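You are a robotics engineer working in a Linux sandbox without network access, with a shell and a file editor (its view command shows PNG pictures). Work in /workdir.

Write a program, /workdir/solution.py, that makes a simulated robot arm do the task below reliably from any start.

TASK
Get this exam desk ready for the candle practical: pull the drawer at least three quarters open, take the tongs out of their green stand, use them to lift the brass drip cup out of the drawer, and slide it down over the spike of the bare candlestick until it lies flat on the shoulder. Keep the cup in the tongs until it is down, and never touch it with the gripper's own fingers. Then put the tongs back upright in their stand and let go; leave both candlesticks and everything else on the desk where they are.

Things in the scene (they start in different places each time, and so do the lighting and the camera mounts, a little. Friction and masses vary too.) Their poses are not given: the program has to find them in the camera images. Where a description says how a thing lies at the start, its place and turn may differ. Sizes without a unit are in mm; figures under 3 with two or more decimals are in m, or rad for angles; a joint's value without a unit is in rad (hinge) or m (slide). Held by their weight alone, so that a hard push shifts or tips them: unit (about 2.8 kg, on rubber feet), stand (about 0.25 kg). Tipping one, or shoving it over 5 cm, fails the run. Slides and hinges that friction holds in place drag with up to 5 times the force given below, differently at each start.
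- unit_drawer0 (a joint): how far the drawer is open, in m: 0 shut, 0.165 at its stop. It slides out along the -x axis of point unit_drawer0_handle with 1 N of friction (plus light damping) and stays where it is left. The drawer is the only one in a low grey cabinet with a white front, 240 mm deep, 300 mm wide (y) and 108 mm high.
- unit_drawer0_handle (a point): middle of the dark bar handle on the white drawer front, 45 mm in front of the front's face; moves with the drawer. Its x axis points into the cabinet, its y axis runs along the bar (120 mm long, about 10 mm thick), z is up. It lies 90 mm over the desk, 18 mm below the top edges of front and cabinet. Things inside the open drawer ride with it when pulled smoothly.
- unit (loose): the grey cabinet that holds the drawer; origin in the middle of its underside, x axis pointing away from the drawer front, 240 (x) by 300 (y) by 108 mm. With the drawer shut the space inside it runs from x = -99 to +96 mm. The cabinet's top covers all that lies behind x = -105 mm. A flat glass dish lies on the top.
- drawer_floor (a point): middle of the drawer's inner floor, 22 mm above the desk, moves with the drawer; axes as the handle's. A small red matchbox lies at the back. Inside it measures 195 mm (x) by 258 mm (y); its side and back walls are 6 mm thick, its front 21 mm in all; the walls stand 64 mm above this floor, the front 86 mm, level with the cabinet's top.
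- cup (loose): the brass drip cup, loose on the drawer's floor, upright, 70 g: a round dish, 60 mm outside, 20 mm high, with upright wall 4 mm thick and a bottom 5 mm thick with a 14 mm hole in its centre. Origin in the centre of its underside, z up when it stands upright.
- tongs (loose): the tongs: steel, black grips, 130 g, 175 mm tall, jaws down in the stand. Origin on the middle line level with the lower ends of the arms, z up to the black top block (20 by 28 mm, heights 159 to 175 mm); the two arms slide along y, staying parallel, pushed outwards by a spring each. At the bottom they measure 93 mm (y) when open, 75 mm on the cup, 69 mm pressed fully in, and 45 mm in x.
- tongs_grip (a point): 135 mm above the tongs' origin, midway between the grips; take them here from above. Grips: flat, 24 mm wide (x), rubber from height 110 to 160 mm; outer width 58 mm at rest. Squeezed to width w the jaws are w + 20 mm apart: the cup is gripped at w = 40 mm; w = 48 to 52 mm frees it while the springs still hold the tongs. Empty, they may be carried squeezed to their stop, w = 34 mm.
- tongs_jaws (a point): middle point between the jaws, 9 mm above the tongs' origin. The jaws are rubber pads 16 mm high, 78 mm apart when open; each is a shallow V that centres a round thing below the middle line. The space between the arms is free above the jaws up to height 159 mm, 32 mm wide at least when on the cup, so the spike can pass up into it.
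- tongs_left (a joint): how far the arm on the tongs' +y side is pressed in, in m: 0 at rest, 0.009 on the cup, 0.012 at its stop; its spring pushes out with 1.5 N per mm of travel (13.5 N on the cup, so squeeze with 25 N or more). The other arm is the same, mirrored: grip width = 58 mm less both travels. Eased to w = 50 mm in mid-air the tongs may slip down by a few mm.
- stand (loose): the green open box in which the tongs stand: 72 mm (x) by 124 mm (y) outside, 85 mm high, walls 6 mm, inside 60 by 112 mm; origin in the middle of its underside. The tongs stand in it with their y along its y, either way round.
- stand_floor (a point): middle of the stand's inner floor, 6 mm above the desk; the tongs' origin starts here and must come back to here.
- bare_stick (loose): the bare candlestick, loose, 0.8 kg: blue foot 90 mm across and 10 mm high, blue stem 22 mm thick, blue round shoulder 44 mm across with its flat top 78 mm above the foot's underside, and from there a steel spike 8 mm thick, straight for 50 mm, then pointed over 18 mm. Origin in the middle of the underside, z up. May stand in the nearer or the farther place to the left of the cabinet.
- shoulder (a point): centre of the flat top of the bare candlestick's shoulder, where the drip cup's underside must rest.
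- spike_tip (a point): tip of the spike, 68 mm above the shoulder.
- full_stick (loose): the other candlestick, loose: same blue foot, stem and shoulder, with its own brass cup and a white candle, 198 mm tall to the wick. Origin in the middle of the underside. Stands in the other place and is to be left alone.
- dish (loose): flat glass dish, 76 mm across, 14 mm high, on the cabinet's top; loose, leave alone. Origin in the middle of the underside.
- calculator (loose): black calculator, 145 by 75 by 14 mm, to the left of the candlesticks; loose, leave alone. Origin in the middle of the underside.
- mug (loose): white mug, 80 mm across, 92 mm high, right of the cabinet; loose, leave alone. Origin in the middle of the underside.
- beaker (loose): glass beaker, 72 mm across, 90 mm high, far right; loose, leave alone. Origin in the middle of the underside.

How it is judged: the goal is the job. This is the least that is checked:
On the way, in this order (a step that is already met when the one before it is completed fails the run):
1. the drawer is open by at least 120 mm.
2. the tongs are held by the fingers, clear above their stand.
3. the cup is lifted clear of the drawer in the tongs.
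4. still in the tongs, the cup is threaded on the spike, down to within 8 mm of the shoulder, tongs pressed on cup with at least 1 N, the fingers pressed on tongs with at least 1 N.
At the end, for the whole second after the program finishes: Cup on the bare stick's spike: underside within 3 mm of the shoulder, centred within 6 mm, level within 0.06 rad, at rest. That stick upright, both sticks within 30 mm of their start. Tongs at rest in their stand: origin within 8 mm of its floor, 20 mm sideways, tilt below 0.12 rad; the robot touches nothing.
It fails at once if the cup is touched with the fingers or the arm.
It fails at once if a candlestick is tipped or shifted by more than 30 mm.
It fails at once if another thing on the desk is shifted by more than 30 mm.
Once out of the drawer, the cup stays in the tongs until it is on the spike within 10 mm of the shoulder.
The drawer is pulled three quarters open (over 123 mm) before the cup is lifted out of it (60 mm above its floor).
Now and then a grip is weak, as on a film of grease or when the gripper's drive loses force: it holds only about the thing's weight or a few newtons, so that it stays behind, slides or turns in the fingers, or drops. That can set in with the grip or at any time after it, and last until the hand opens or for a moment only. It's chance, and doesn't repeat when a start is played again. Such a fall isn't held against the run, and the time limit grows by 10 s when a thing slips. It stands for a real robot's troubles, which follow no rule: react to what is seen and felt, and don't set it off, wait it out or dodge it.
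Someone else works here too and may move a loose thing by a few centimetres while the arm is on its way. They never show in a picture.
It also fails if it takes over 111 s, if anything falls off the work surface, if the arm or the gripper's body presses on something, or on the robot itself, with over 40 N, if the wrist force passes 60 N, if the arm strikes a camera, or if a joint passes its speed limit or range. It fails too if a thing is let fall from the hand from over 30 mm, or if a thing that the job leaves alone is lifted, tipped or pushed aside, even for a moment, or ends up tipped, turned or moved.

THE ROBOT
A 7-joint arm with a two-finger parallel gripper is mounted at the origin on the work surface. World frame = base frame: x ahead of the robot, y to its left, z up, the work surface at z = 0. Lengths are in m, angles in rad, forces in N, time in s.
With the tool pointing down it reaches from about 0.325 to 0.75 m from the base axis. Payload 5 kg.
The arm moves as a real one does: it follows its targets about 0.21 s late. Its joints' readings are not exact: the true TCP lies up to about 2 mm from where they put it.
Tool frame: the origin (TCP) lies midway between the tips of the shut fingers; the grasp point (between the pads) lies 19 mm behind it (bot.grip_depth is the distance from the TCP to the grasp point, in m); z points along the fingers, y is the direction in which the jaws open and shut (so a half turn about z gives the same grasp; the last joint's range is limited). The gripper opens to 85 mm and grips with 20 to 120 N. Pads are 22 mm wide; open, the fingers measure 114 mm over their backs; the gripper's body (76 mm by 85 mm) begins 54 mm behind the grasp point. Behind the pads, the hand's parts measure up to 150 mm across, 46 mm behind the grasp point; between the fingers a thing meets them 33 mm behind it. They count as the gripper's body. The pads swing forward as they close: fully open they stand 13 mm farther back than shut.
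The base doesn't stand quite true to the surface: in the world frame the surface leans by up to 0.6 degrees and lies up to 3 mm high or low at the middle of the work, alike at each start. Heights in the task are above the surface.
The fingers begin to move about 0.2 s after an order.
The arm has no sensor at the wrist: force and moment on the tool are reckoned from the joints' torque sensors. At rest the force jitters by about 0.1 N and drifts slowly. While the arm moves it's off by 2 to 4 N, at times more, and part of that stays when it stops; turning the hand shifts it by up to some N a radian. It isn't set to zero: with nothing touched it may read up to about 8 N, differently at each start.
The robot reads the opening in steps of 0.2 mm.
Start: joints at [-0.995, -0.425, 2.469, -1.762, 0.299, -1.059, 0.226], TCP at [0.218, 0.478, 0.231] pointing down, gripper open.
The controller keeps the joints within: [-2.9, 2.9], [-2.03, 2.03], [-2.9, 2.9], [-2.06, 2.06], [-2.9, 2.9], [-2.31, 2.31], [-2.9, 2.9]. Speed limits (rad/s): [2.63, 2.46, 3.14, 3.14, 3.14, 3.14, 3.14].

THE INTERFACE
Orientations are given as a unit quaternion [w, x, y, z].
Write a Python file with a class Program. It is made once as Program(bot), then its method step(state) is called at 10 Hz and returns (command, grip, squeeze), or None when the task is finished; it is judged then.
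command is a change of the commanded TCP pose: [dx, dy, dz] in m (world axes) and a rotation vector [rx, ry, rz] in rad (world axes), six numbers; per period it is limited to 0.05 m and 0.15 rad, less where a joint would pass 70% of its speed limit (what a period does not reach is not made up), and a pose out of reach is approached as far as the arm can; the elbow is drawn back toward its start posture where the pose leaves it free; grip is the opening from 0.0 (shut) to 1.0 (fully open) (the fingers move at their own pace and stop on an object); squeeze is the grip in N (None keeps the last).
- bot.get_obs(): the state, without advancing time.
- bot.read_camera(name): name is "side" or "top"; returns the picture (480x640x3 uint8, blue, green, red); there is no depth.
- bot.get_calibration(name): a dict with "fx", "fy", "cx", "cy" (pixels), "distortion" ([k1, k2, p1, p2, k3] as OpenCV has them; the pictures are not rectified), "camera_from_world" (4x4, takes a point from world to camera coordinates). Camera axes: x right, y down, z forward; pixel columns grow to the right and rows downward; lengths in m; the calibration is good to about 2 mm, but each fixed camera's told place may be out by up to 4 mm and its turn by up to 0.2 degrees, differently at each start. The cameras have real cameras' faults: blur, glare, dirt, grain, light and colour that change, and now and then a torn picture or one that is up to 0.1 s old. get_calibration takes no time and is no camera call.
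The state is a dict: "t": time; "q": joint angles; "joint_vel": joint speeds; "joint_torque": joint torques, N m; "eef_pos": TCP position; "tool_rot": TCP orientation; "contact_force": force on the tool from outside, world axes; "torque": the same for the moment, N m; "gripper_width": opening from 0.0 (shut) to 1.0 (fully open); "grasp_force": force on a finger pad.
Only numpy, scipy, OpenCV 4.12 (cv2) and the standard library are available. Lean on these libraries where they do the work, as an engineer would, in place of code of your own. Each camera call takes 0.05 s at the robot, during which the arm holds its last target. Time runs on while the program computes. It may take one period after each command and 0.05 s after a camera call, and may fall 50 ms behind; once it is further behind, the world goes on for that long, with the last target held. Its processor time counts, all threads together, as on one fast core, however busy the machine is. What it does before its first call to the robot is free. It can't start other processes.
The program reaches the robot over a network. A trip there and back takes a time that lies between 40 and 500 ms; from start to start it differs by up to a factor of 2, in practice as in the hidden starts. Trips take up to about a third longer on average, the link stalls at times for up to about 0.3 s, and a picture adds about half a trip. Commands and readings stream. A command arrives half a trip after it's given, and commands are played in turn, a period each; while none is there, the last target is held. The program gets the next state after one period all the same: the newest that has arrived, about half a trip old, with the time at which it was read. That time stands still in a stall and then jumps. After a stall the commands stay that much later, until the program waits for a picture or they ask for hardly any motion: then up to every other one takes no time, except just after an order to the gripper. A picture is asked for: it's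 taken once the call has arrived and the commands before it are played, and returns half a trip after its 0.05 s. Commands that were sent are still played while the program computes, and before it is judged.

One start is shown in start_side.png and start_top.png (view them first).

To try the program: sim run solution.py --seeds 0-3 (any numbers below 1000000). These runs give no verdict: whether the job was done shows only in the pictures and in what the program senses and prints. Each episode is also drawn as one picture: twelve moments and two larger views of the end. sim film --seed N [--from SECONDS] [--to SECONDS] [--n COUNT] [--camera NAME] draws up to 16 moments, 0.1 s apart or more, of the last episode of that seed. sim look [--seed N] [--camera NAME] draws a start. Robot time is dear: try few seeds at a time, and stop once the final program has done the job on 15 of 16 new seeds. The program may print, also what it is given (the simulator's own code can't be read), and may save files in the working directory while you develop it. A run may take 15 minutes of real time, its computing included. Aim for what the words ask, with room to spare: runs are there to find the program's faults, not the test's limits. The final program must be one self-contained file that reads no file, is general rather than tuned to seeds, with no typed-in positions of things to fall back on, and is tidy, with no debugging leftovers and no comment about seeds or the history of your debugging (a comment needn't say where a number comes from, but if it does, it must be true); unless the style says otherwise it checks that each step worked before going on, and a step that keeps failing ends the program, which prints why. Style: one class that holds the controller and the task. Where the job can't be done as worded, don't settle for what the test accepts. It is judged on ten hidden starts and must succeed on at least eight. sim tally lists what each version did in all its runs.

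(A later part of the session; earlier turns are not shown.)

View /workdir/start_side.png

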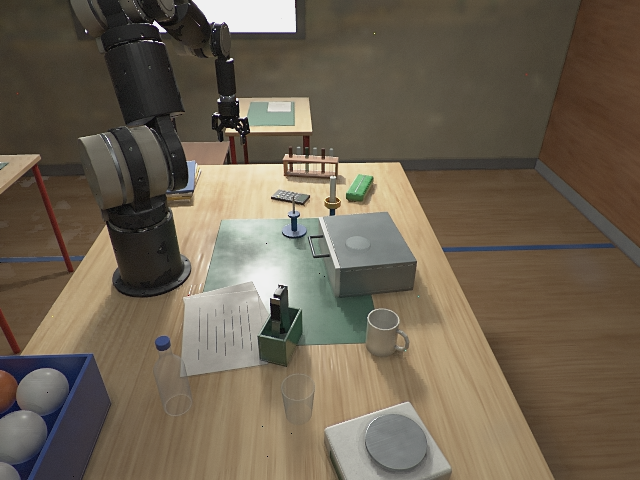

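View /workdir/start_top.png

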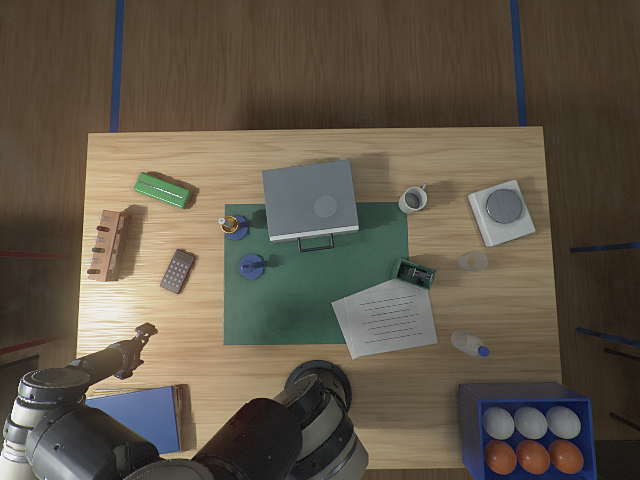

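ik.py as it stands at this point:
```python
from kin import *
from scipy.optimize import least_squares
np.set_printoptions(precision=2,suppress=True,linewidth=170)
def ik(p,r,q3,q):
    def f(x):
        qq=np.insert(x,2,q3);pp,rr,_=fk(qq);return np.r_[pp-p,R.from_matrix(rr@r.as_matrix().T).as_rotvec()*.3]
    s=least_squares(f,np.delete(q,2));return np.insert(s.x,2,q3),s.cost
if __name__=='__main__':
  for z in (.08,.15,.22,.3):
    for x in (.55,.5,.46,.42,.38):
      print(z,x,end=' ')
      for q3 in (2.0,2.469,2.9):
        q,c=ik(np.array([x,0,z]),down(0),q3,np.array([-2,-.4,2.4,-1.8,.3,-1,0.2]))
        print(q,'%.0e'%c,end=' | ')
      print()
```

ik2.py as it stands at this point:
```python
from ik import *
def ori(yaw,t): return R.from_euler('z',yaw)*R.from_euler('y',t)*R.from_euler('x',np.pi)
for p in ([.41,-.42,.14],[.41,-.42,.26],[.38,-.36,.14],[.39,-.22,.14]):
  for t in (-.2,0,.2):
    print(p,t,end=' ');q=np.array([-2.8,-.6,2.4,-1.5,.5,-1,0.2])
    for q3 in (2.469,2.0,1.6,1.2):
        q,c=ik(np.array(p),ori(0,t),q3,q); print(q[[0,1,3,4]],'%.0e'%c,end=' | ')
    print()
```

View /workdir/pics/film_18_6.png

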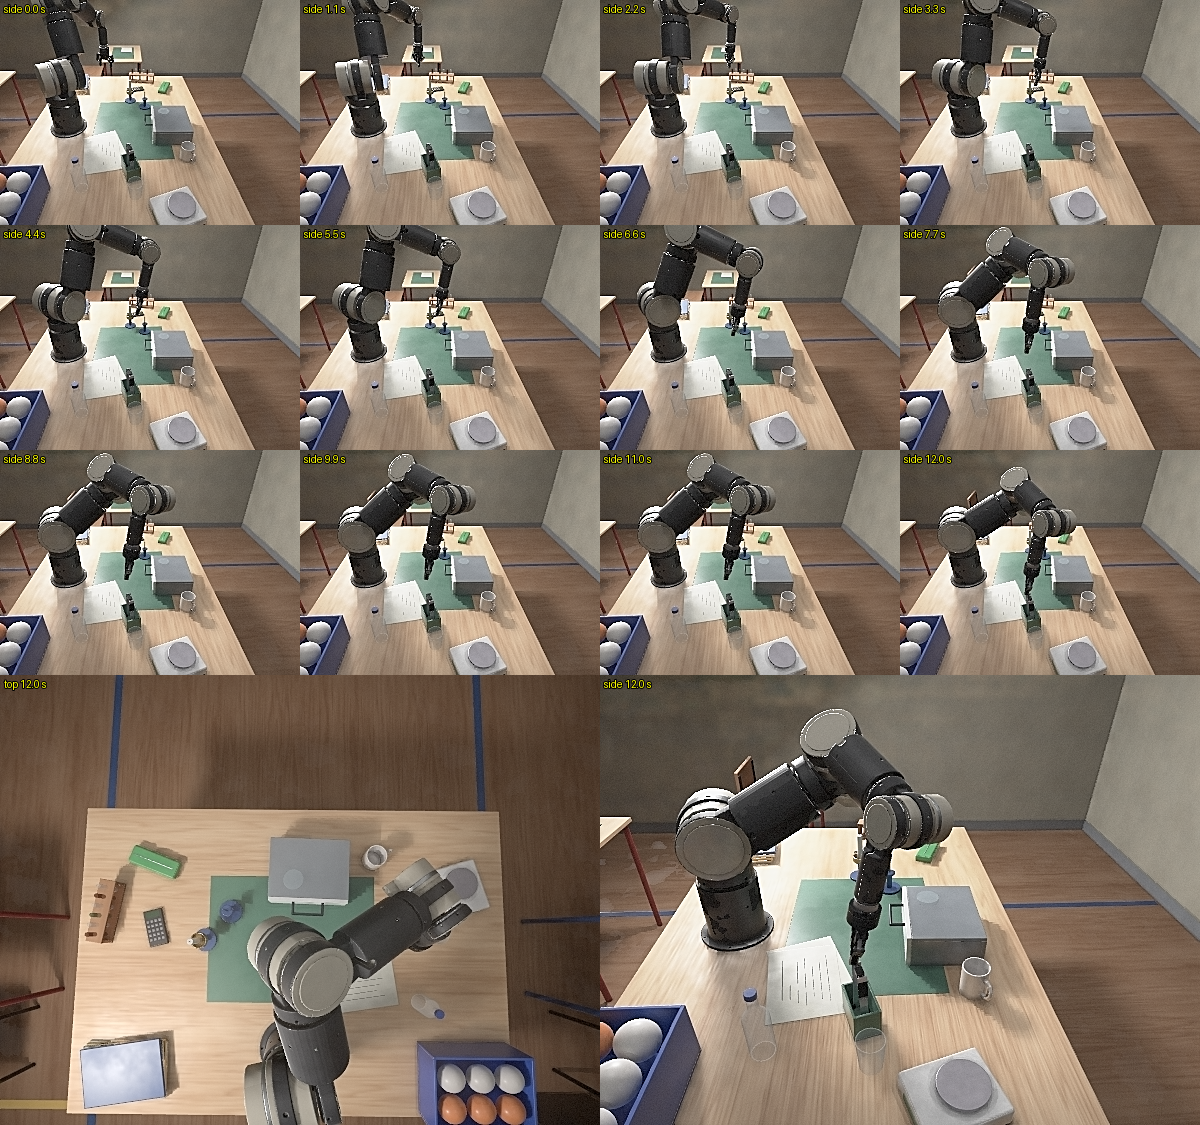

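```bash
cd /workdir; cat > ik2.py <<'E'
from ik import *
def ori(yaw,t,roll=0): return R.from_euler('z',yaw)*R.from_euler('x',roll)*R.from_euler('y',t)*R.from_euler('x',np.pi)
for p in ([.41,-.42,.14],[.37,-.40,.14]):
 for roll in (0,-.1,-.2):
  for t in (-.8,-.6,-.4,-.2,0,.2,.4,.6):
    print(p,roll,t,end=' ');q=np.array([-2.8,-.6,2.4,-1.5,.5,-1,0.2])
    for q3 in (2.469,2.2,2.0,1.8):
        q,c=ik(np.array(p),ori(0,t,roll),q3,q); print(q[[0,3]],'%d'%(c>1e-9),end=' | ')
    print()
import pickle
L=pickle.load(open('d/survey.pkl','rb'))['log']
X=[];Y=[]
for (a,_,_),(b,_,_) in zip(L,L[1:]):
    q=(a['q']+b['q'])/2;dt=b['t']-a['t']
    if not .09<dt<.11: continue
    n=np.linalg.svd(fk(q)[2])[2][-1];n*=np.sign(n[2])
    if (LIM-abs(q)).min()>.3: X.append(n*(Q0-q));Y.append(n@(b['q']-a['q'])/dt)
    elif a['t']>9: print(round(a['t'],1),LIM-abs(q),round(n@(b['q']-a['q'])/dt,3),(n*(Q0-q))[1:6].sum().round(3))
X=np.array(X);Y=np.array(Y);w=np.linalg.lstsq(X,Y)[0];print(w,np.std(Y-X@w),np.std(Y))
E
python3 ik2.py
```

```text
[0.41, -0.42, 0.14] 0 -0.8 [-3.35 -2.44] 0 | [-3.26 -2.46] 0 | [-3.25 -2.46] 0 | [-3.3  -2.44] 0 | 
[0.41, -0.42, 0.14] 0 -0.6 [-3.34 -1.93] 0 | [-3.24 -1.94] 0 | [-3.19 -1.95] 0 | [-3.18 -1.95] 0 | 
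[0.41, -0.42, 0.14] 0 -0.4 [-3.2  -1.86] 0 | [-3.11 -1.84] 0 | [-3.08 -1.84] 0 | [-3.08 -1.83] 0 | 
[0.41, -0.42, 0.14] 0 -0.2 [-3.12 -1.75] 0 | [-3.04 -1.72] 0 | [-3.01 -1.7 ] 0 | [-3.02 -1.68] 0 | 
[0.41, -0.42, 0.14] 0 0 [-3.08 -1.59] 0 | [-3.01 -1.56] 0 | [-2.99 -1.53] 0 | [-3.   -1.51] 0 | 
[0.41, -0.42, 0.14] 0 0.2 [-3.09 -1.39] 0 | [-3.02 -1.36] 0 | [-3.01 -1.33] 0 | [-3.02 -1.3 ] 0 | 
[0.41, -0.42, 0.14] 0 0.4 [-3.11 -1.15] 0 | [-3.06 -1.12] 0 | [-3.06 -1.1 ] 0 | [-3.07 -1.06] 0 | 
[0.41, -0.42, 0.14] 0 0.6 [-3.16 -0.85] 0 | [-3.13 -0.83] 0 | [-3.14 -0.8 ] 0 | [-3.16 -0.75] 0 | 
[0.41, -0.42, 0.14] -0.1 -0.8 [-3.27 -2.52] 0 | [-3.2  -2.54] 0 | [-3.21 -2.53] 0 | [-3.27 -2.51] 0 | 
[0.41, -0.42, 0.14] -0.1 -0.6 [-3.18 -2.44] 0 | [-3.09 -2.46] 0 | [-3.08 -2.46] 0 | [-3.12 -2.46] 0 | 
[0.41, -0.42, 0.14] -0.1 -0.4 [-3.11 -1.96] 0 | [-3.03 -1.94] 0 | [-3.   -1.93] 0 | [-3.   -1.92] 0 | 
[0.41, -0.42, 0.14] -0.1 -0.2 [-3.01 -1.87] 0 | [-2.94 -1.83] 0 | [-2.92 -1.8 ] 0 | [-2.93 -1.78] 0 | 
[0.41, -0.42, 0.14] -0.1 0 [-2.99 -1.72] 0 | [-2.91 -1.68] 0 | [-2.9  -1.64] 0 | [-2.91 -1.61] 0 | 
[0.41, -0.42, 0.14] -0.1 0.2 [-3.   -1.51] 0 | [-2.93 -1.48] 0 | [-2.92 -1.45] 0 | [-2.93 -1.41] 0 | 
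[0.41, -0.42, 0.14] -0.1 0.4 [-3.03 -1.27] 0 | [-2.98 -1.24] 0 | [-2.97 -1.21] 0 | [-2.98 -1.18] 0 | 
[0.41, -0.42, 0.14] -0.1 0.6 [-3.09 -0.98] 0 | [-3.05 -0.96] 0 | [-3.05 -0.93] 0 | [-3.07 -0.89] 0 | 
[0.41, -0.42, 0.14] -0.2 -0.8 [-3.19 -2.6 ] 0 | [-3.15 -2.61] 0 | [-3.18 -2.6 ] 0 | [-3.25 -2.57] 0 | 
[0.41, -0.42, 0.14] -0.2 -0.6 [-3.07 -2.52] 0 | [-3.01 -2.55] 0 | [-3.01 -2.55] 0 | [-3.07 -2.54] 0 | 
[0.41, -0.42, 0.14] -0.2 -0.4 [-3.02 -2.06] 0 | [-2.94 -2.03] 0 | [-2.92 -2.02] 0 | [-2.92 -2.01] 0 | 
[0.41, -0.42, 0.14] -0.2 -0.2 [-2.91 -2.  ] 0 | [-2.84 -1.94] 0 | [-2.83 -1.9 ] 0 | [-2.84 -1.87] 0 | 
[0.41, -0.42, 0.14] -0.2 0 [-2.89 -1.84] 0 | [-2.82 -1.79] 0 | [-2.8  -1.74] 0 | [-2.82 -1.71] 0 | 
[0.41, -0.42, 0.14] -0.2 0.2 [-2.91 -1.63] 0 | [-2.84 -1.59] 0 | [-2.83 -1.55] 0 | [-2.84 -1.51] 0 | 
[0.41, -0.42, 0.14] -0.2 0.4 [-2.96 -1.38] 0 | [-2.9  -1.35] 0 | [-2.88 -1.32] 0 | [-2.9  -1.28] 0 | 
[0.41, -0.42, 0.14] -0.2 0.6 [-3.02 -1.1 ] 0 | [-2.97 -1.07] 0 | [-2.97 -1.04] 0 | [-2.99 -1.  ] 0 | 
[0.37, -0.4, 0.14] 0 -0.8 [-2.76 -2.71] 1 | [-2.63 -2.65] 1 | [-2.47 -2.57] 0 | [-2.44 -2.56] 0 | 
[0.37, -0.4, 0.14] 0 -0.6 [-3.29 -2.46] 0 | [-3.19 -2.48] 0 | [-3.17 -2.49] 0 | [-3.2  -2.48] 0 | 
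[0.37, -0.4, 0.14] 0 -0.4 [-3.18 -1.99] 0 | [-3.1  -1.97] 0 | [-3.07 -1.96] 0 | [-3.08 -1.95] 0 | 
[0.37, -0.4, 0.14] 0 -0.2 [-3.08 -1.9 ] 0 | [-3.   -1.87] 0 | [-2.98 -1.84] 0 | [-2.99 -1.82] 0 | 
[0.37, -0.4, 0.14] 0 0 [-3.04 -1.76] 0 | [-2.96 -1.73] 0 | [-2.94 -1.7 ] 0 | [-2.96 -1.67] 0 | 
[0.37, -0.4, 0.14] 0 0.2 [-3.03 -1.58] 0 | [-2.96 -1.55] 0 | [-2.94 -1.52] 0 | [-2.96 -1.49] 0 | 
[0.37, -0.4, 0.14] 0 0.4 [-3.05 -1.37] 0 | [-2.99 -1.35] 0 | [-2.97 -1.32] 0 | [-2.99 -1.29] 0 | 
[0.37, -0.4, 0.14] 0 0.6 [-3.08 -1.14] 0 | [-3.03 -1.12] 0 | [-3.02 -1.09] 0 | [-3.04 -1.05] 0 | 
[0.37, -0.4, 0.14] -0.1 -0.8 [-2.75 -2.73] 1 | [-2.61 -2.67] 1 | [-2.52 -2.63] 1 | [-2.42 -2.57] 1 | 
[0.37, -0.4, 0.14] -0.1 -0.6 [-3.3  -2.13] 0 | [-3.19 -2.14] 0 | [-3.15 -2.15] 0 | [-3.14 -2.15] 0 | 
[0.37, -0.4, 0.14] -0.1 -0.4 [-3.09 -2.09] 0 | [-3.01 -2.07] 0 | [-2.98 -2.06] 0 | [-2.99 -2.05] 0 | 
[0.37, -0.4, 0.14] -0.1 -0.2 [-2.97 -2.03] 0 | [-2.89 -1.98] 0 | [-2.88 -1.94] 0 | [-2.9  -1.92] 0 | 
[0.37, -0.4, 0.14] -0.1 0 [-2.94 -1.89] 0 | [-2.86 -1.84] 0 | [-2.84 -1.8 ] 0 | [-2.86 -1.76] 0 | 
[0.37, -0.4, 0.14] -0.1 0.2 [-2.94 -1.7 ] 0 | [-2.87 -1.66] 0 | [-2.85 -1.62] 0 | [-2.87 -1.59] 0 | 
[0.37, -0.4, 0.14] -0.1 0.4 [-2.97 -1.48] 0 | [-2.9  -1.45] 0 | [-2.89 -1.42] 0 | [-2.9  -1.39] 0 | 
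[0.37, -0.4, 0.14] -0.1 0.6 [-3.01 -1.25] 0 | [-2.96 -1.22] 0 | [-2.95 -1.19] 0 | [-2.96 -1.15] 0 | 
[0.37, -0.4, 0.14] -0.2 -0.8 [-2.72 -2.74] 1 | [-2.57 -2.7 ] 1 | [-2.47 -2.66] 1 | [-2.38 -2.6 ] 1 | 
[0.37, -0.4, 0.14] -0.2 -0.6 [-3.05 -2.65] 0 | [-3.02 -2.67] 0 | [-3.05 -2.67] 0 | [-3.12 -2.66] 0 | 
[0.37, -0.4, 0.14] -0.2 -0.4 [-2.98 -2.19] 0 | [-2.92 -2.16] 0 | [-2.9  -2.14] 0 | [-2.91 -2.14] 0 | 
[0.37, -0.4, 0.14] -0.2 -0.2 [-2.85 -2.17] 0 | [-2.79 -2.08] 0 | [-2.78 -2.04] 0 | [-2.81 -2.01] 0 | 
[0.37, -0.4, 0.14] -0.2 0 [-2.83 -2.02] 0 | [-2.75 -1.95] 0 | [-2.75 -1.9 ] 0 | [-2.77 -1.86] 0 | 
[0.37, -0.4, 0.14] -0.2 0.2 [-2.85 -1.81] 0 | [-2.77 -1.76] 0 | [-2.76 -1.72] 0 | [-2.78 -1.68] 0 | 
[0.37, -0.4, 0.14] -0.2 0.4 [-2.89 -1.59] 0 | [-2.82 -1.55] 0 | [-2.81 -1.51] 0 | [-2.82 -1.47] 0 | 
[0.37, -0.4, 0.14] -0.2 0.6 [-2.94 -1.34] 0 | [-2.88 -1.31] 0 | [-2.87 -1.28] 0 | [-2.89 -1.24] 0 | 
9.0 [ 0.82  1.99  0.   -0.    2.85  1.11  2.13] -0.0 -0.121
9.1 [ 0.82  1.99  0.   -0.    2.85  1.11  2.14] 0.002 -0.121
9.2 [ 0.81  1.99  0.   -0.    2.85  1.11  2.14] 0.033 -0.12
9.3 [0.81 1.99 0.01 0.01 2.85 1.1  2.15] 0.031 -0.117
9.4 [0.79 1.99 0.02 0.02 2.85 1.09 2.17] -0.026 -0.107
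9.5 [0.77 1.99 0.04 0.03 2.85 1.08 2.2 ] -0.018 -0.09
9.6 [0.75 1.98 0.06 0.04 2.84 1.07 2.22] -0.0 -0.074
9.7 [0.73 1.98 0.09 0.06 2.84 1.05 2.26] 0.001 -0.058
9.8 [0.7  1.99 0.12 0.09 2.84 1.03 2.29] 0.0 -0.044
9.9 [0.68 1.99 0.15 0.11 2.84 1.02 2.32] 0.002 -0.033
10.0 [0.65 2.   0.18 0.14 2.83 1.   2.35] 0.002 -0.024
10.1 [0.63 2.01 0.21 0.16 2.83 0.99 2.38] -0.003 -0.019
10.2 [0.61 2.03 0.23 0.19 2.82 0.98 2.41] -0.006 -0.017
10.3 [0.6  2.02 0.26 0.21 2.81 0.97 2.43] -0.007 -0.018
10.4 [0.59 2.01 0.28 0.23 2.81 0.96 2.44] -0.008 -0.019
10.5 [0.58 2.   0.29 0.24 2.8  0.95 2.45] -0.009 -0.019
10.6 [0.57 2.   0.3  0.24 2.8  0.95 2.45] -0.013 -0.018
10.7 [0.57 2.   0.3  0.25 2.8  0.95 2.46] -0.017 -0.017
10.8 [0.56 1.99 0.32 0.25 2.79 0.95 2.46] -0.013 -0.017
10.9 [0.54 1.97 0.34 0.26 2.78 0.96 2.45] -0.008 -0.022
11.0 [0.52 1.95 0.36 0.28 2.76 0.96 2.45] -0.013 -0.029
11.1 [0.49 1.91 0.39 0.29 2.74 0.97 2.44] -0.03 -0.036
11.5 [0.29 1.73 0.48 0.41 2.61 0.98 2.41] -0.04 0.011
11.6 [0.24 1.68 0.49 0.44 2.58 0.98 2.41] -0.024 0.038
11.7 [0.19 1.64 0.49 0.47 2.56 0.97 2.42] -0.017 0.064
11.8 [0.15 1.61 0.5  0.5  2.53 0.97 2.43] -0.021 0.087
11.9 [0.12 1.59 0.5  0.52 2.52 0.97 2.43] -0.028 0.105
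12.0 [0.1  1.57 0.5  0.54 2.51 0.96 2.44] -0.023 0.117
12.1 [0.1  1.57 0.5  0.54 2.5  0.96 2.44] -0.008 0.123
12.2 [0.09 1.57 0.5  0.55 2.5  0.96 2.44] -0.001 0.124
12.3 [0.09 1.57 0.5  0.55 2.5  0.96 2.44] -0.001 0.125
12.4 [0.09 1.57 0.5  0.55 2.5  0.96 2.44] 0.001 0.125
13.2 [0.09 1.57 0.5  0.55 2.5  0.96 2.44] 0.0 0.126
13.3 [0.09 1.57 0.5  0.55 2.5  0.96 2.44] 0.002 0.127
13.4 [0.09 1.57 0.5  0.55 2.5  0.96 2.44] 0.0 0.127
13.5 [0.1  1.57 0.51 0.54 2.5  0.96 2.45] 0.002 0.127
13.6 [0.12 1.58 0.51 0.53 2.5  0.96 2.46] 0.002 0.126
13.7 [0.15 1.6  0.52 0.52 2.51 0.96 2.48] 0.002 0.125
13.8 [0.2  1.62 0.53 0.5  2.52 0.97 2.51] 0.016 0.122
13.9 [0.25 1.64 0.55 0.48 2.53 0.97 2.55] 0.033 0.118
21.4 [0.77 1.23 0.3  1.33 2.44 0.67 2.22] 0.038 0.099
21.5 [0.76 1.23 0.29 1.35 2.44 0.66 2.22] 0.033 0.097
21.6 [0.76 1.23 0.29 1.36 2.44 0.66 2.21] 0.035 0.092
21.7 [0.76 1.23 0.29 1.36 2.44 0.65 2.21] 0.04 0.087
21.8 [0.76 1.23 0.28 1.36 2.44 0.65 2.21] 0.033 0.082
[ 0.04  0.79  0.63 -1.29  0.43  0.51  0.  ] 0.01185603184364201 0.025462226710808594
```

```bash
cd /workdir; cat > vis.py <<'E'
import cv2
import numpy as np
from scipy.optimize import least_squares
from scipy.spatial.transform import Rotation as Rot

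cv2.setNumThreads(1)
MM = 1e-3
CAMERAS = ("top", "side")

# ---------------------------------------------------------------- shapes
# Parts in mm: boxes (x0, x1, y0, y1, z0, z1) and upright cylinders (radius, z0, z1).
# A part without height is only a contour.


def shape(boxes=(), cylinders=()):
    return np.reshape(boxes, (-1, 6)) * MM, np.reshape(cylinders, (-1, 3)) * MM


CABINET = shape([(-105, 120, -150, 150, 0, 108)])
FRONT_BOXES = [(-120, -105, -150, 150, 4, 108), (-170, -160, -60, 60, 85, 95),
               (-160, -120, -60, -50, 85, 95), (-160, -120, 50, 60, 85, 95)]
UNIT = shape([(-105, 120, -150, 150, 0, 108)] + FRONT_BOXES)
DRAWER = shape(FRONT_BOXES)
STAND = shape([(-36, 36, -62, 62, 0, 85), (-30, 30, -56, 56, 85, 85)])
STICK_PARTS = [(45, 0, 10), (11, 10, 70), (22, 70, 78)]
BARE_STICK = shape(cylinders=STICK_PARTS + [(4, 78, 134)])
FULL_STICK = shape(cylinders=STICK_PARTS + [(30, 78, 98), (10, 98, 190)])
CUP = shape(cylinders=[(30, 0, 20), (7, 20, 20)])


def pose(position=(0, 0, 0), rotvec=(0, 0, 0)):
    matrix = np.eye(4)
    matrix[:3, :3] = cv2.Rodrigues(np.array(rotvec, float))[0]
    matrix[:3, 3] = position
    return matrix


def apply(matrix, points):
    return points @ matrix[:3, :3].T + matrix[:3, 3]


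def yaw_of(matrix):
    return np.arctan2(matrix[1, 0], matrix[0, 0])


def hidden(solid, points, eye):
    """Which points the solid hides from the eye; all in the solid's own frame."""
    ray = eye - points + 1e-9
    skin = 0.5 * MM
    result = np.zeros(len(points), bool)
    for box in solid[0]:
        if box[5] > box[4]:
            a, b = (box[::2] + skin - points) / ray, (box[1::2] - skin - points) / ray
            result |= np.minimum(a, b).max(1).clip(0) < np.maximum(a, b).min(1)
    for radius, z0, z1 in solid[1]:
        if z1 > z0:
            a, b = (np.array([[z0 + skin], [z1 - skin]]) - points[:, 2]) / ray[:, 2]
            enter, leave = np.minimum(a, b).clip(0), np.maximum(a, b)
            nearest = -(points[:, :2] * ray[:, :2]).sum(1) / (ray[:, :2] ** 2).sum(1)
            spot = points[:, :2] + np.clip(nearest, enter, leave)[:, None] * ray[:, :2]
            result |= (enter < leave) & (np.linalg.norm(spot, axis=1) < radius - skin)
    return result


def contours(solid, eye, spacing):
    """Points on the edges of a solid that the eye can see, and the edges' directions."""
    lines, points, tangents = [], [], []
    for x0, x1, y0, y1, z0, z1 in solid[0]:
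        corners = [(x0, y0), (x1, y0), (x1, y1), (x0, y1)]
        for a, b in zip(corners, corners[1:] + corners[:1]):
            lines += [((*a, z), (*b, z)) for z in {z0, z1}] + [((*a, z0), (*a, z1))]
    side = np.array([-eye[1], eye[0]]) / np.hypot(*eye[:2])
    for radius, z0, z1 in solid[1]:
        lines += [((*(s * side), z0), (*(s * side), z1)) for s in (-radius, radius)]
        angle = np.linspace(0, 2 * np.pi, 4 + 2 * int(np.pi * radius / spacing), endpoint=False)
        for z in {z0, z1}:
            points.append(np.c_[radius * np.cos(angle), radius * np.sin(angle), z + 0 * angle])
            tangents.append(np.c_[-np.sin(angle), np.cos(angle), 0 * angle])
    for a, b in np.array(lines):
        count = int(np.linalg.norm(np.cross(b - a, eye)) / np.linalg.norm(eye) / spacing)
        if count:
            points.append(a + np.outer((np.arange(count) + 0.5) / count, b - a))
            tangents.append(np.tile((b - a) / np.linalg.norm(b - a), (count, 1)))
    points, tangents = np.vstack(points), np.vstack(tangents)
    seen = ~hidden(solid, points, eye)
    return points[seen], tangents[seen]


# ---------------------------------------------------------------- pictures
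# A view is a dict: the rectified picture, its edge field, what the arm hides, and the camera.


def project(view, points):
    h = apply(view["camera"], points) @ view["K"].T
    return h[..., :2] / h[..., 2:]


def eye_of(view):
    return np.linalg.inv(view["camera"])[:3, 3]


def sample(image, pixels):
    return cv2.remap(image, pixels.astype(np.float32), None, cv2.INTER_LINEAR)


def edge_maps(picture):
    """Colour gradients, their noise level, and edge directions as doubled-angle vectors."""
    luma, red, blue = cv2.split(cv2.cvtColor(picture.astype(np.float32), cv2.COLOR_BGR2YCrCb))
    image = cv2.merge([cv2.GaussianBlur(luma, (0, 0), 0.5),
                       1.5 * cv2.GaussianBlur(red, (0, 0), 0.9),
                       1.5 * cv2.GaussianBlur(blue, (0, 0), 0.9)])
    gx = cv2.Scharr(image, -1, 1, 0, scale=1 / 32)
    gy = cv2.Scharr(image, -1, 0, 1, scale=1 / 32)
    xx, yy, xy = (cv2.transform(p, np.ones((1, 3))) for p in (gx * gx, gy * gy, gx * gy))
    noise = 1.0 + 1.5 * float(np.sqrt(np.median(xx[::4, ::4])))
    energy = xx + yy
    scale = energy + 0.5 * cv2.GaussianBlur(energy, (0, 0), 2) + 2 * noise ** 2
    return {"gx": gx, "gy": gy, "noise": noise,
            "field": cv2.merge([(xx - yy) / scale, 2 * xy / scale])}


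def visible_edges(view, solid, place, obstacles, spacing):
    """Contour points (own frame) of a placed solid that show in a view, and their pixel normals."""
    eye = eye_of(view)
    points, tangents = contours(solid, apply(np.linalg.inv(place), eye), spacing)
    world = apply(place, points)
    pixels = project(view, world)
    along = project(view, apply(place, points + MM * tangents)) - pixels
    normals = along[:, ::-1] * (1, -1) / np.linalg.norm(along, axis=1, keepdims=True)
    seen = sample(view["free"], pixels[None])[0] > 0
    for other, other_place in obstacles:
        inverse = np.linalg.inv(other_place)
        seen &= ~hidden(other, apply(inverse, world), apply(inverse, eye))
    return points[seen], normals[seen]


def edge_support(view, pixels, normals):
    """How well the picture's edges run along the given ones, for rows of pixels (-1 to 1)."""
    doubled = np.c_[normals[:, 0] ** 2 - normals[:, 1] ** 2, 2 * normals.prod(1)]
    field = sample(view["field"], pixels).reshape(len(pixels), -1)
    return field @ doubled.ravel().astype(np.float32) / (len(normals) + 4)


def search(views, solid, centre, span, yaws=(0,), obstacles=(), step=4 * MM, spacing=6 * MM, keep=1):
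    """The best-supported poses on a grid of +-span (own axes) around a centre, best first."""
    grid = np.stack(np.meshgrid(*[step * np.arange(-round(s / step), round(s / step) + 1)
                                  for s in span]), -1).reshape(-1, 3) @ centre[:3, :3].T
    scores = np.zeros((len(yaws), len(grid)))
    turned = [centre @ pose(rotvec=(0, 0, yaw)) for yaw in yaws]
    for view in views:
        moved = (grid @ (view["K"] @ view["camera"][:3, :3]).T).astype(np.float32)
        for row, place in zip(scores, turned):
            points, normals = visible_edges(view, solid, place, obstacles, spacing)
            if len(points):
                h = (apply(view["camera"] @ place, points) @ view["K"].T).astype(np.float32)
                u, v, w = (moved[:, k, None] + h[:, k] for k in range(3))
                row += edge_support(view, cv2.merge([u / w, v / w]), normals)
    found = []
    for _ in range(keep):
        turn, cell = np.unravel_index(scores.argmax(), scores.shape)
        found.append(pose(grid[cell]) @ turned[turn])
        scores[:, np.linalg.norm(grid - grid[cell], axis=1) < 0.02] = -np.inf
    return found


def edge_offsets(view, pixels, normals, reach):
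    """Distance along each normal to the likeliest edge in the picture, and a weight for it."""
    steps = np.arange(-4, 4.01, 0.5)
    path = pixels[:, None] + steps[:, None] * normals[:, None]
    slope = (sample(view["gx"], path) * normals[:, 0, None, None]
             + sample(view["gy"], path) * normals[:, 1, None, None])
    strength = np.linalg.norm(slope, axis=2)
    before, here, after = strength[:, :-2], strength[:, 1:-1], strength[:, 2:]
    merit = (here >= before) * (here > after) * np.sqrt(here) * np.exp(-0.5 * (steps[1:-1] / reach) ** 2)
    best = np.arange(len(pixels)), merit.argmax(1)
    offset = path_centroid(strength, steps, best[1] + 1)
    weight = (merit[best] > 0) * here[best] ** 2 / (here[best] ** 2 + (2 * view["noise"]) ** 2)
    return offset, weight / (1 + (offset / (0.6 * reach)) ** 2) ** 2


def path_centroid(strength, steps, index):
    rows = np.arange(len(index))
    index = index.clip(2, len(steps) - 3)
    a, b, c = (strength[rows, index + k] for k in (-2, 0, 2))
    return steps[index] + (0.5 * (a - c) / np.minimum(a - 2 * b + c, -1e-6)).clip(-0.5, 0.5)


def refine(views, solid, start, freedom, obstacles=(), slack=0.4, spacing=4 * MM):
    """Fit a pose to the pictures' edges.

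    freedom: standard deviations of the start pose (shift, turn; own axes). Each view may be
    off by some `slack` pixels. Returns the pose, each view's support and each view's offset.
    """
    edges = [visible_edges(view, solid, start, obstacles, spacing) for view in views]
    scale = np.r_[freedom, np.full(2 * len(views), slack)]
    x = np.zeros(len(scale))
    for reach in (2, 2, 1.5, 1.2, 1, 1, 1):
        place = start @ pose(*(x * scale)[:6].reshape(2, 3))
        offsets = (x * scale)[6:].reshape(-1, 2)
        matrix, vector, support = np.eye(len(x)), -x, np.zeros(len(views))
        for k, (view, (points, normals)) in enumerate(zip(views, edges)):
            if not len(points):
                continue
            pixels = project(view, apply(place, points))
            jacobian = np.zeros((len(points), len(x)))
            for j, nudge in enumerate(1e-4 * np.eye(6)):
                moved = project(view, apply(place @ pose(nudge[:3], nudge[3:]), points))
                jacobian[:, j] = ((moved - pixels) * normals).sum(1) / 1e-4
            jacobian[:, 6 + 2 * k:8 + 2 * k] = normals
            jacobian *= scale
            error, weight = edge_offsets(view, pixels + offsets[k], normals, reach)
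            matrix += jacobian.T * (2 * weight) @ jacobian
            vector = vector + jacobian.T @ (2 * weight * error)
            support[k] = edge_support(view, (pixels + offsets[k])[None], normals)[0]
        x += np.linalg.solve(matrix, vector)
    return place, support, offsets
E
cat > tv.py <<'E'
from vis import *
import pickle,glob,time
np.set_printoptions(precision=3,suppress=True,linewidth=170)
def mkview(c,img):
    K=np.array([[c['fx'],0,c['cx']],[0,c['fy'],c['cy']],[0,0,1]])
    m=cv2.initUndistortRectifyMap(K,np.array(c['distortion']),None,K,(640,480),cv2.CV_32FC1)
    im=cv2.remap(img,*m,cv2.INTER_CUBIC)
    return dict(edge_maps(im),K=K,camera=np.array(c['camera_from_world']),free=np.ones((480,640),'u1'),im=im)
def draw(v,items,c,h=40,s=4,offs=None):
    uv=project(v,np.array(c));M=np.array([[s,0,h*s-uv[0]*s],[0,s,h*s-uv[1]*s]])
    im=cv2.warpAffine(v['im'],M,(2*h*s,2*h*s),flags=cv2.INTER_CUBIC)
    for sol,pl,ob in items:
        p,n=visible_edges(v,sol,pl,ob,.004)
        for q in (project(v,apply(pl,p))+(0 if offs is None else offs))*s+M[:,2]: cv2.circle(im,(int(round(q[0])),int(round(q[1]))),1,(0,0,255),-1)
    return im
FLAT=(.02,.02,0,0,0,.1)
def best(vs,sol,c,span,yaws,ob=(),**k):
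    r=[refine(vs,sol,p,FLAT,ob,slack=1.5) for p in search(vs[:1],sol,pose(c),span,yaws,keep=4,**k)]
    r.sort(key=lambda a:-a[1].sum()); print('   ',r[0][0][:2,3],round(yaw_of(r[0][0]),3),r[0][1],r[0][2].ravel(),'next',[a[1].sum().round(2).item() for a in r[1:]]); return r[0]
if __name__=='__main__':
  rows=[]
  for f in sorted(glob.glob('d/g*')):
    d=pickle.load(open(f,'rb'));t=time.process_time()
    vs=[mkview(d['cal'][n],d['img'][n][0]) for n in CAMERAS];t1=time.process_time()
    print(f,[round(v['noise'],1) for v in vs])
    u=best(vs,UNIT,(.7,.03,0),(.15,.25,0),np.arange(-.4,.41,.05),step=.006,spacing=.025)
    ob=[(UNIT,u[0])]
    s=best(vs,STAND,(.42,-.3,0),(.2,.25,0),np.arange(-.6,.61,.12),step=.005,spacing=.012)
    b=best(vs,BARE_STICK,(.52,.3,0),(.3,.22,0),(0,),ob)
    c=best(vs,FULL_STICK,(.52,.3,0),(.3,.22,0),(0,),ob)
    print(t1-t,time.process_time()-t1)
    rows.append(np.hstack([draw(v,[(sol,r[0],o)],r[0][:3,3]+[dx,0,.07],h=30,offs=r[2][k]) for sol,r,o,dx in((UNIT,u,(),-.12),(STAND,s,(),0),(BARE_STICK,b,ob,0),(FULL_STICK,c,ob,0)) for k,v in enumerate(vs)]))
  cv2.imwrite('v.png',np.vstack(rows[:8]));cv2.imwrite('v2.png',np.vstack(rows[8:]))
E
python3 tv.py
```

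View /workdir/v.png

```text
d/g0_7813.pkl [2.3, 2.2]
    [0.675 0.123] 0.11 [0.592 0.609] [0.618 0.706 1.001 2.034] next [0.76, 0.58, 0.52]
    [ 0.39  -0.266] -0.226 [0.478 0.34 ] [ 0.192  0.513  0.497 -0.021] next [0.48, 0.41, 0.21]
    [0.524 0.339] -0.151 [0.465 0.295] [0.106 0.36  0.938 1.555] next [0.72, 0.25, -0.09]
    [0.393 0.307] -0.13 [0.542 0.407] [-1.288  0.15   1.025  1.149] next [0.49, 0.24, 0.23]
0.05826269500000003 2.088021275
d/g1_28635.pkl [2.1, 2.2]
    [0.702 0.082] -0.116 [0.625 0.552] [ 0.282 -1.688  0.256 -0.394] next [0.82, 0.64, 0.63]
    [ 0.396 -0.201] -0.148 [0.522 0.341] [ 0.886  0.422 -0.488  0.133] next [0.67, 0.49, 0.37]
    [0.365 0.417] 0.002 [0.543 0.453] [ 0.202 -0.904 -0.662  0.226] next [0.56, 0.3, 0.29]
    [0.596 0.337] -0.087 [0.499 0.35 ] [-0.151 -1.563  0.158  0.573] next [0.58, 0.3, 0.25]
0.09122373999999978 1.9635819900000002
d/g_10580.pkl [6.5, 2.0]
    [0.714 0.054] 0.065 [0.545 0.257] [ 2.409 -0.736  1.512  0.189] next [0.49, 0.48, 0.38]
    [ 0.438 -0.281] -0.13 [0.35  0.291] [ 0.998 -0.349 -0.139 -0.634] next [0.42, 0.36, 0.19]
    [0.465 0.359] 0.185 [0.42  0.474] [ 0.606 -1.179 -1.741 -0.084] next [0.32, 0.23, 0.18]
    [0.622 0.324] 0.001 [0.43  0.083] [ 0.069 -0.791  0.158 -0.119] next [0.45, 0.23, 0.17]
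0.09346061499999969 1.9261529580000003
d/g_14482.pkl [4.0, 2.0]
    [ 0.742 -0.016] -0.057 [0.573 0.587] [ 2.197 -2.354  0.933  0.325] next [0.55, 0.54, 0.46]
    [ 0.442 -0.373] 0.226 [0.427 0.403] [ 0.886 -0.708 -0.251  0.214] next [0.46, 0.41, 0.18]
    [0.465 0.241] 0.139 [0.344 0.48 ] [ 0.754 -0.944 -0.732  0.208] next [0.69, 0.32, 0.28]
    [0.594 0.359] -0.117 [0.418 0.482] [ 1.638 -1.182 -0.278  0.712] next [0.53, 0.31, 0.24]
0.09260168900000032 1.9670737149999988
d/g_15031.pkl [2.5, 2.1]
    [ 0.69  -0.022] -0.108 [0.619 0.628] [ 1.684 -1.851  2.198  0.811] next [0.86, 0.77, 0.63]
    [ 0.438 -0.388] 0.024 [0.516 0.419] [-0.112 -0.068 -0.071  0.578] next [0.55, 0.4, 0.32]
    [0.349 0.372] -0.095 [0.495 0.497] [1.169 0.012 0.143 1.336] next [0.62, 0.31, 0.23]
    [0.583 0.292] 0.001 [0.517 0.406] [ 1.794 -0.097  0.2    1.461] next [0.68, 0.32, 0.26]
0.08352757900000007 1.9949229630000005
d/g_16548.pkl [2.5, 2.3]
    [0.652 0.045] 0.017 [0.603 0.535] [ 3.598 -0.463  1.537  2.248] next [0.76, 0.73, 0.51]
    [ 0.433 -0.29 ] 0.157 [0.48  0.496] [ 1.202  0.256  0.128 -0.056] next [0.51, 0.46, 0.32]
    [0.596 0.317] -0.08 [0.466 0.397] [-0.003  0.167  0.032  1.142] next [0.74, 0.38, 0.31]
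    [0.423 0.361] 0.08 [0.544 0.413] [ 0.226 -0.11   0.489  1.482] next [0.38, 0.35, 0.22]
0.10447406800000003 2.0213243
d/g_19407.pkl [2.3, 4.1]
    [0.74  0.124] -0.103 [0.634 0.44 ] [ 1.539 -0.586  0.759 -0.153] next [0.66, 0.53, 0.48]
    [ 0.43 -0.17] -0.258 [0.388 0.464] [ 0.672  0.001 -0.043 -0.168] next [0.27, 0.2, 0.18]
    [0.404 0.41 ] -0.007 [0.514 0.38 ] [ 0.253 -0.647 -0.266 -0.196] next [0.4, 0.33, 0.21]
    [0.719 0.347] 0.004 [0.512 0.342] [ 0.574 -0.87   0.163  0.484] next [0.54, 0.33, 0.3]
0.1028071180000012 2.0009860129999986
d/g_21402.pkl [2.2, 2.6]
    [0.656 0.137] -0.053 [0.612 0.554] [ 1.646 -0.541  0.367 -0.405] next [0.75, 0.74, 0.57]
    [ 0.389 -0.222] 0.136 [0.448 0.435] [ 0.856 -0.219  0.352 -0.381] next [0.46, 0.32, 0.28]
    [0.378 0.422] 0.097 [0.538 0.45 ] [ 1.097 -0.393 -0.309  0.317] next [0.51, 0.34, 0.21]
    [0.62  0.391] 0.001 [0.532 0.361] [ 0.992 -0.522  0.043  0.185] next [0.6, 0.25, 0.21]
0.08350024399999967 1.8651116929999993
d/g_22720.pkl [2.2, 2.2]
    [0.655 0.013] -0.062 [0.67  0.502] [ 2.262 -0.827  0.311 -0.071] next [0.73, 0.7, 0.56]
    [ 0.376 -0.313] 0.101 [0.503 0.451] [ 0.152 -0.377 -0.326 -0.394] next [0.72, 0.68, 0.56]
    [0.537 0.398] -0.004 [0.538 0.473] [ 0.999 -0.68  -0.018  0.054] next [0.68, 0.41, 0.28]
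    [0.407 0.286] 0.229 [0.51  0.362] [ 0.229 -1.234  0.391 -0.155] next [0.63, 0.36, 0.23]
0.10959122699999924 1.922184147000003
d/g_33482.pkl [2.7, 2.2]
    [0.675 0.156] -0.081 [0.595 0.546] [ 2.721 -1.782 -0.012  0.728] next [0.72, 0.59, 0.41]
    [ 0.408 -0.213] -0.218 [0.448 0.437] [ 0.596 -0.378 -0.847 -0.558] next [0.44, 0.24, 0.22]
    [0.33  0.356] 0.109 [0.515 0.329] [ 0.144 -0.468 -1.038  0.486] next [0.64, 0.3, 0.19]
    [0.51  0.369] -0.006 [0.54  0.371] [ 0.701 -0.807 -1.499  0.618] next [0.55, 0.21, 0.17]
0.10168291999999823 1.921618353000003
d/g_40677.pkl [4.9, 2.2]
    [ 0.673 -0.057] -0.026 [0.573 0.568] [ 2.823 -0.815  2.359  0.298] next [0.88, 0.63, 0.53]
    [ 0.416 -0.418] 0.231 [0.421 0.291] [ 0.401  0.052  0.111 -1.007] next [0.58, 0.45, 0.4]
    [0.524 0.246] -0.114 [0.348 0.45 ] [1.23  0.357 1.031 0.151] next [0.73, 0.31, 0.23]
    [0.411 0.343] -0.298 [0.394 0.389] [1.17  0.16  1.061 0.281] next [0.46, 0.3, 0.23]
0.10708565299999862 1.9542945500000002
d/g_41273.pkl [3.9, 2.1]
    [ 0.673 -0.076] -0.101 [0.603 0.486] [ 3.131 -1.982  2.384  0.295] next [0.66, 0.65, 0.59]
    [ 0.42  -0.365] -0.082 [0.511 0.502] [ 0.357 -0.644  0.292 -0.464] next [0.8, 0.67, 0.56]
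    [0.643 0.205] -0.028 [0.387 0.366] [ 0.353 -0.656 -0.599 -0.593] next [0.63, 0.38, 0.35]
    [0.471 0.263] -0.014 [0.559 0.383] [ 0.552 -1.082  0.141  0.012] next [0.34, 0.26, 0.21]
0.09473077000000174 1.8961676979999993
d/g_41783.pkl [2.7, 2.6]
    [ 0.662 -0.061] 0.089 [0.603 0.498] [ 1.489 -0.969  1.373  1.246] next [0.64, 0.57, 0.5]
    [ 0.369 -0.406] 0.38 [0.543 0.517] [-0.133 -0.474  0.591  0.019] next [0.54, 0.42, 0.3]
    [0.533 0.396] -0.002 [0.527 0.491] [ 0.487 -0.349  0.581  1.352] next [0.77, 0.33, 0.1]
    [0.384 0.351] -0.068 [0.52  0.446] [-0.392 -0.121  0.216  1.402] next [0.62, 0.35, 0.25]
0.11057010899999753 1.9864408210000022
d/g_49652.pkl [2.6, 1.9]
    [ 0.683 -0.084] -0.085 [0.648 0.448] [-1.335 -1.888  1.284 -2.645] next [0.72, 0.69, 0.59]
    [ 0.419 -0.409] -0.279 [0.565 0.397] [ 0.943 -0.469  0.067 -1.15 ] next [0.5, 0.47, 0.41]
    [0.63  0.299] -0.106 [0.455 0.467] [ 1.177 -0.358 -0.587 -0.992] next [0.58, 0.39, 0.13]
    [0.439 0.272] 0.147 [0.583 0.447] [-0.015 -0.967  0.156 -1.514] next [0.53, 0.35, 0.25]
0.08425461299999881 1.8918766780000027
d/g_52934.pkl [2.1, 2.1]
    [0.732 0.046] 0.069 [0.668 0.589] [ 1.858 -2.079  2.078  1.232] next [0.63, 0.6, 0.56]
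    [ 0.46 -0.34] 0.089 [0.472 0.538] [-0.136 -0.356 -0.05  -0.431] next [0.65, 0.57, 0.45]
    [0.317 0.295] -0.161 [0.441 0.434] [-0.623 -0.503  0.032  0.903] next [0.69, 0.38, 0.28]
    [0.568 0.302] -0.194 [0.474 0.433] [ 0.368 -0.958  0.688  1.333] next [0.46, 0.35, 0.22]
0.10166557599999848 1.9495733649999991
d/g_5456.pkl [2.3, 2.1]
    [0.656 0.124] -0.111 [0.58  0.411] [-0.394  0.592  0.626 -1.88 ] next [0.59, 0.5, 0.34]
    [ 0.417 -0.186] 0.218 [0.41  0.294] [ 1.325  0.296  0.251 -0.176] next [0.33, 0.32, 0.3]
    [0.308 0.376] -0.187 [0.459 0.471] [ 0.999  0.139  0.855 -0.352] next [0.48, 0.4, 0.03]
    [0.653 0.37 ] -0.048 [0.469 0.393] [ 0.338  0.111  0.87  -0.19 ] next [0.58, 0.26, 0.15]
0.0949558539999984 1.9459357850000032
```

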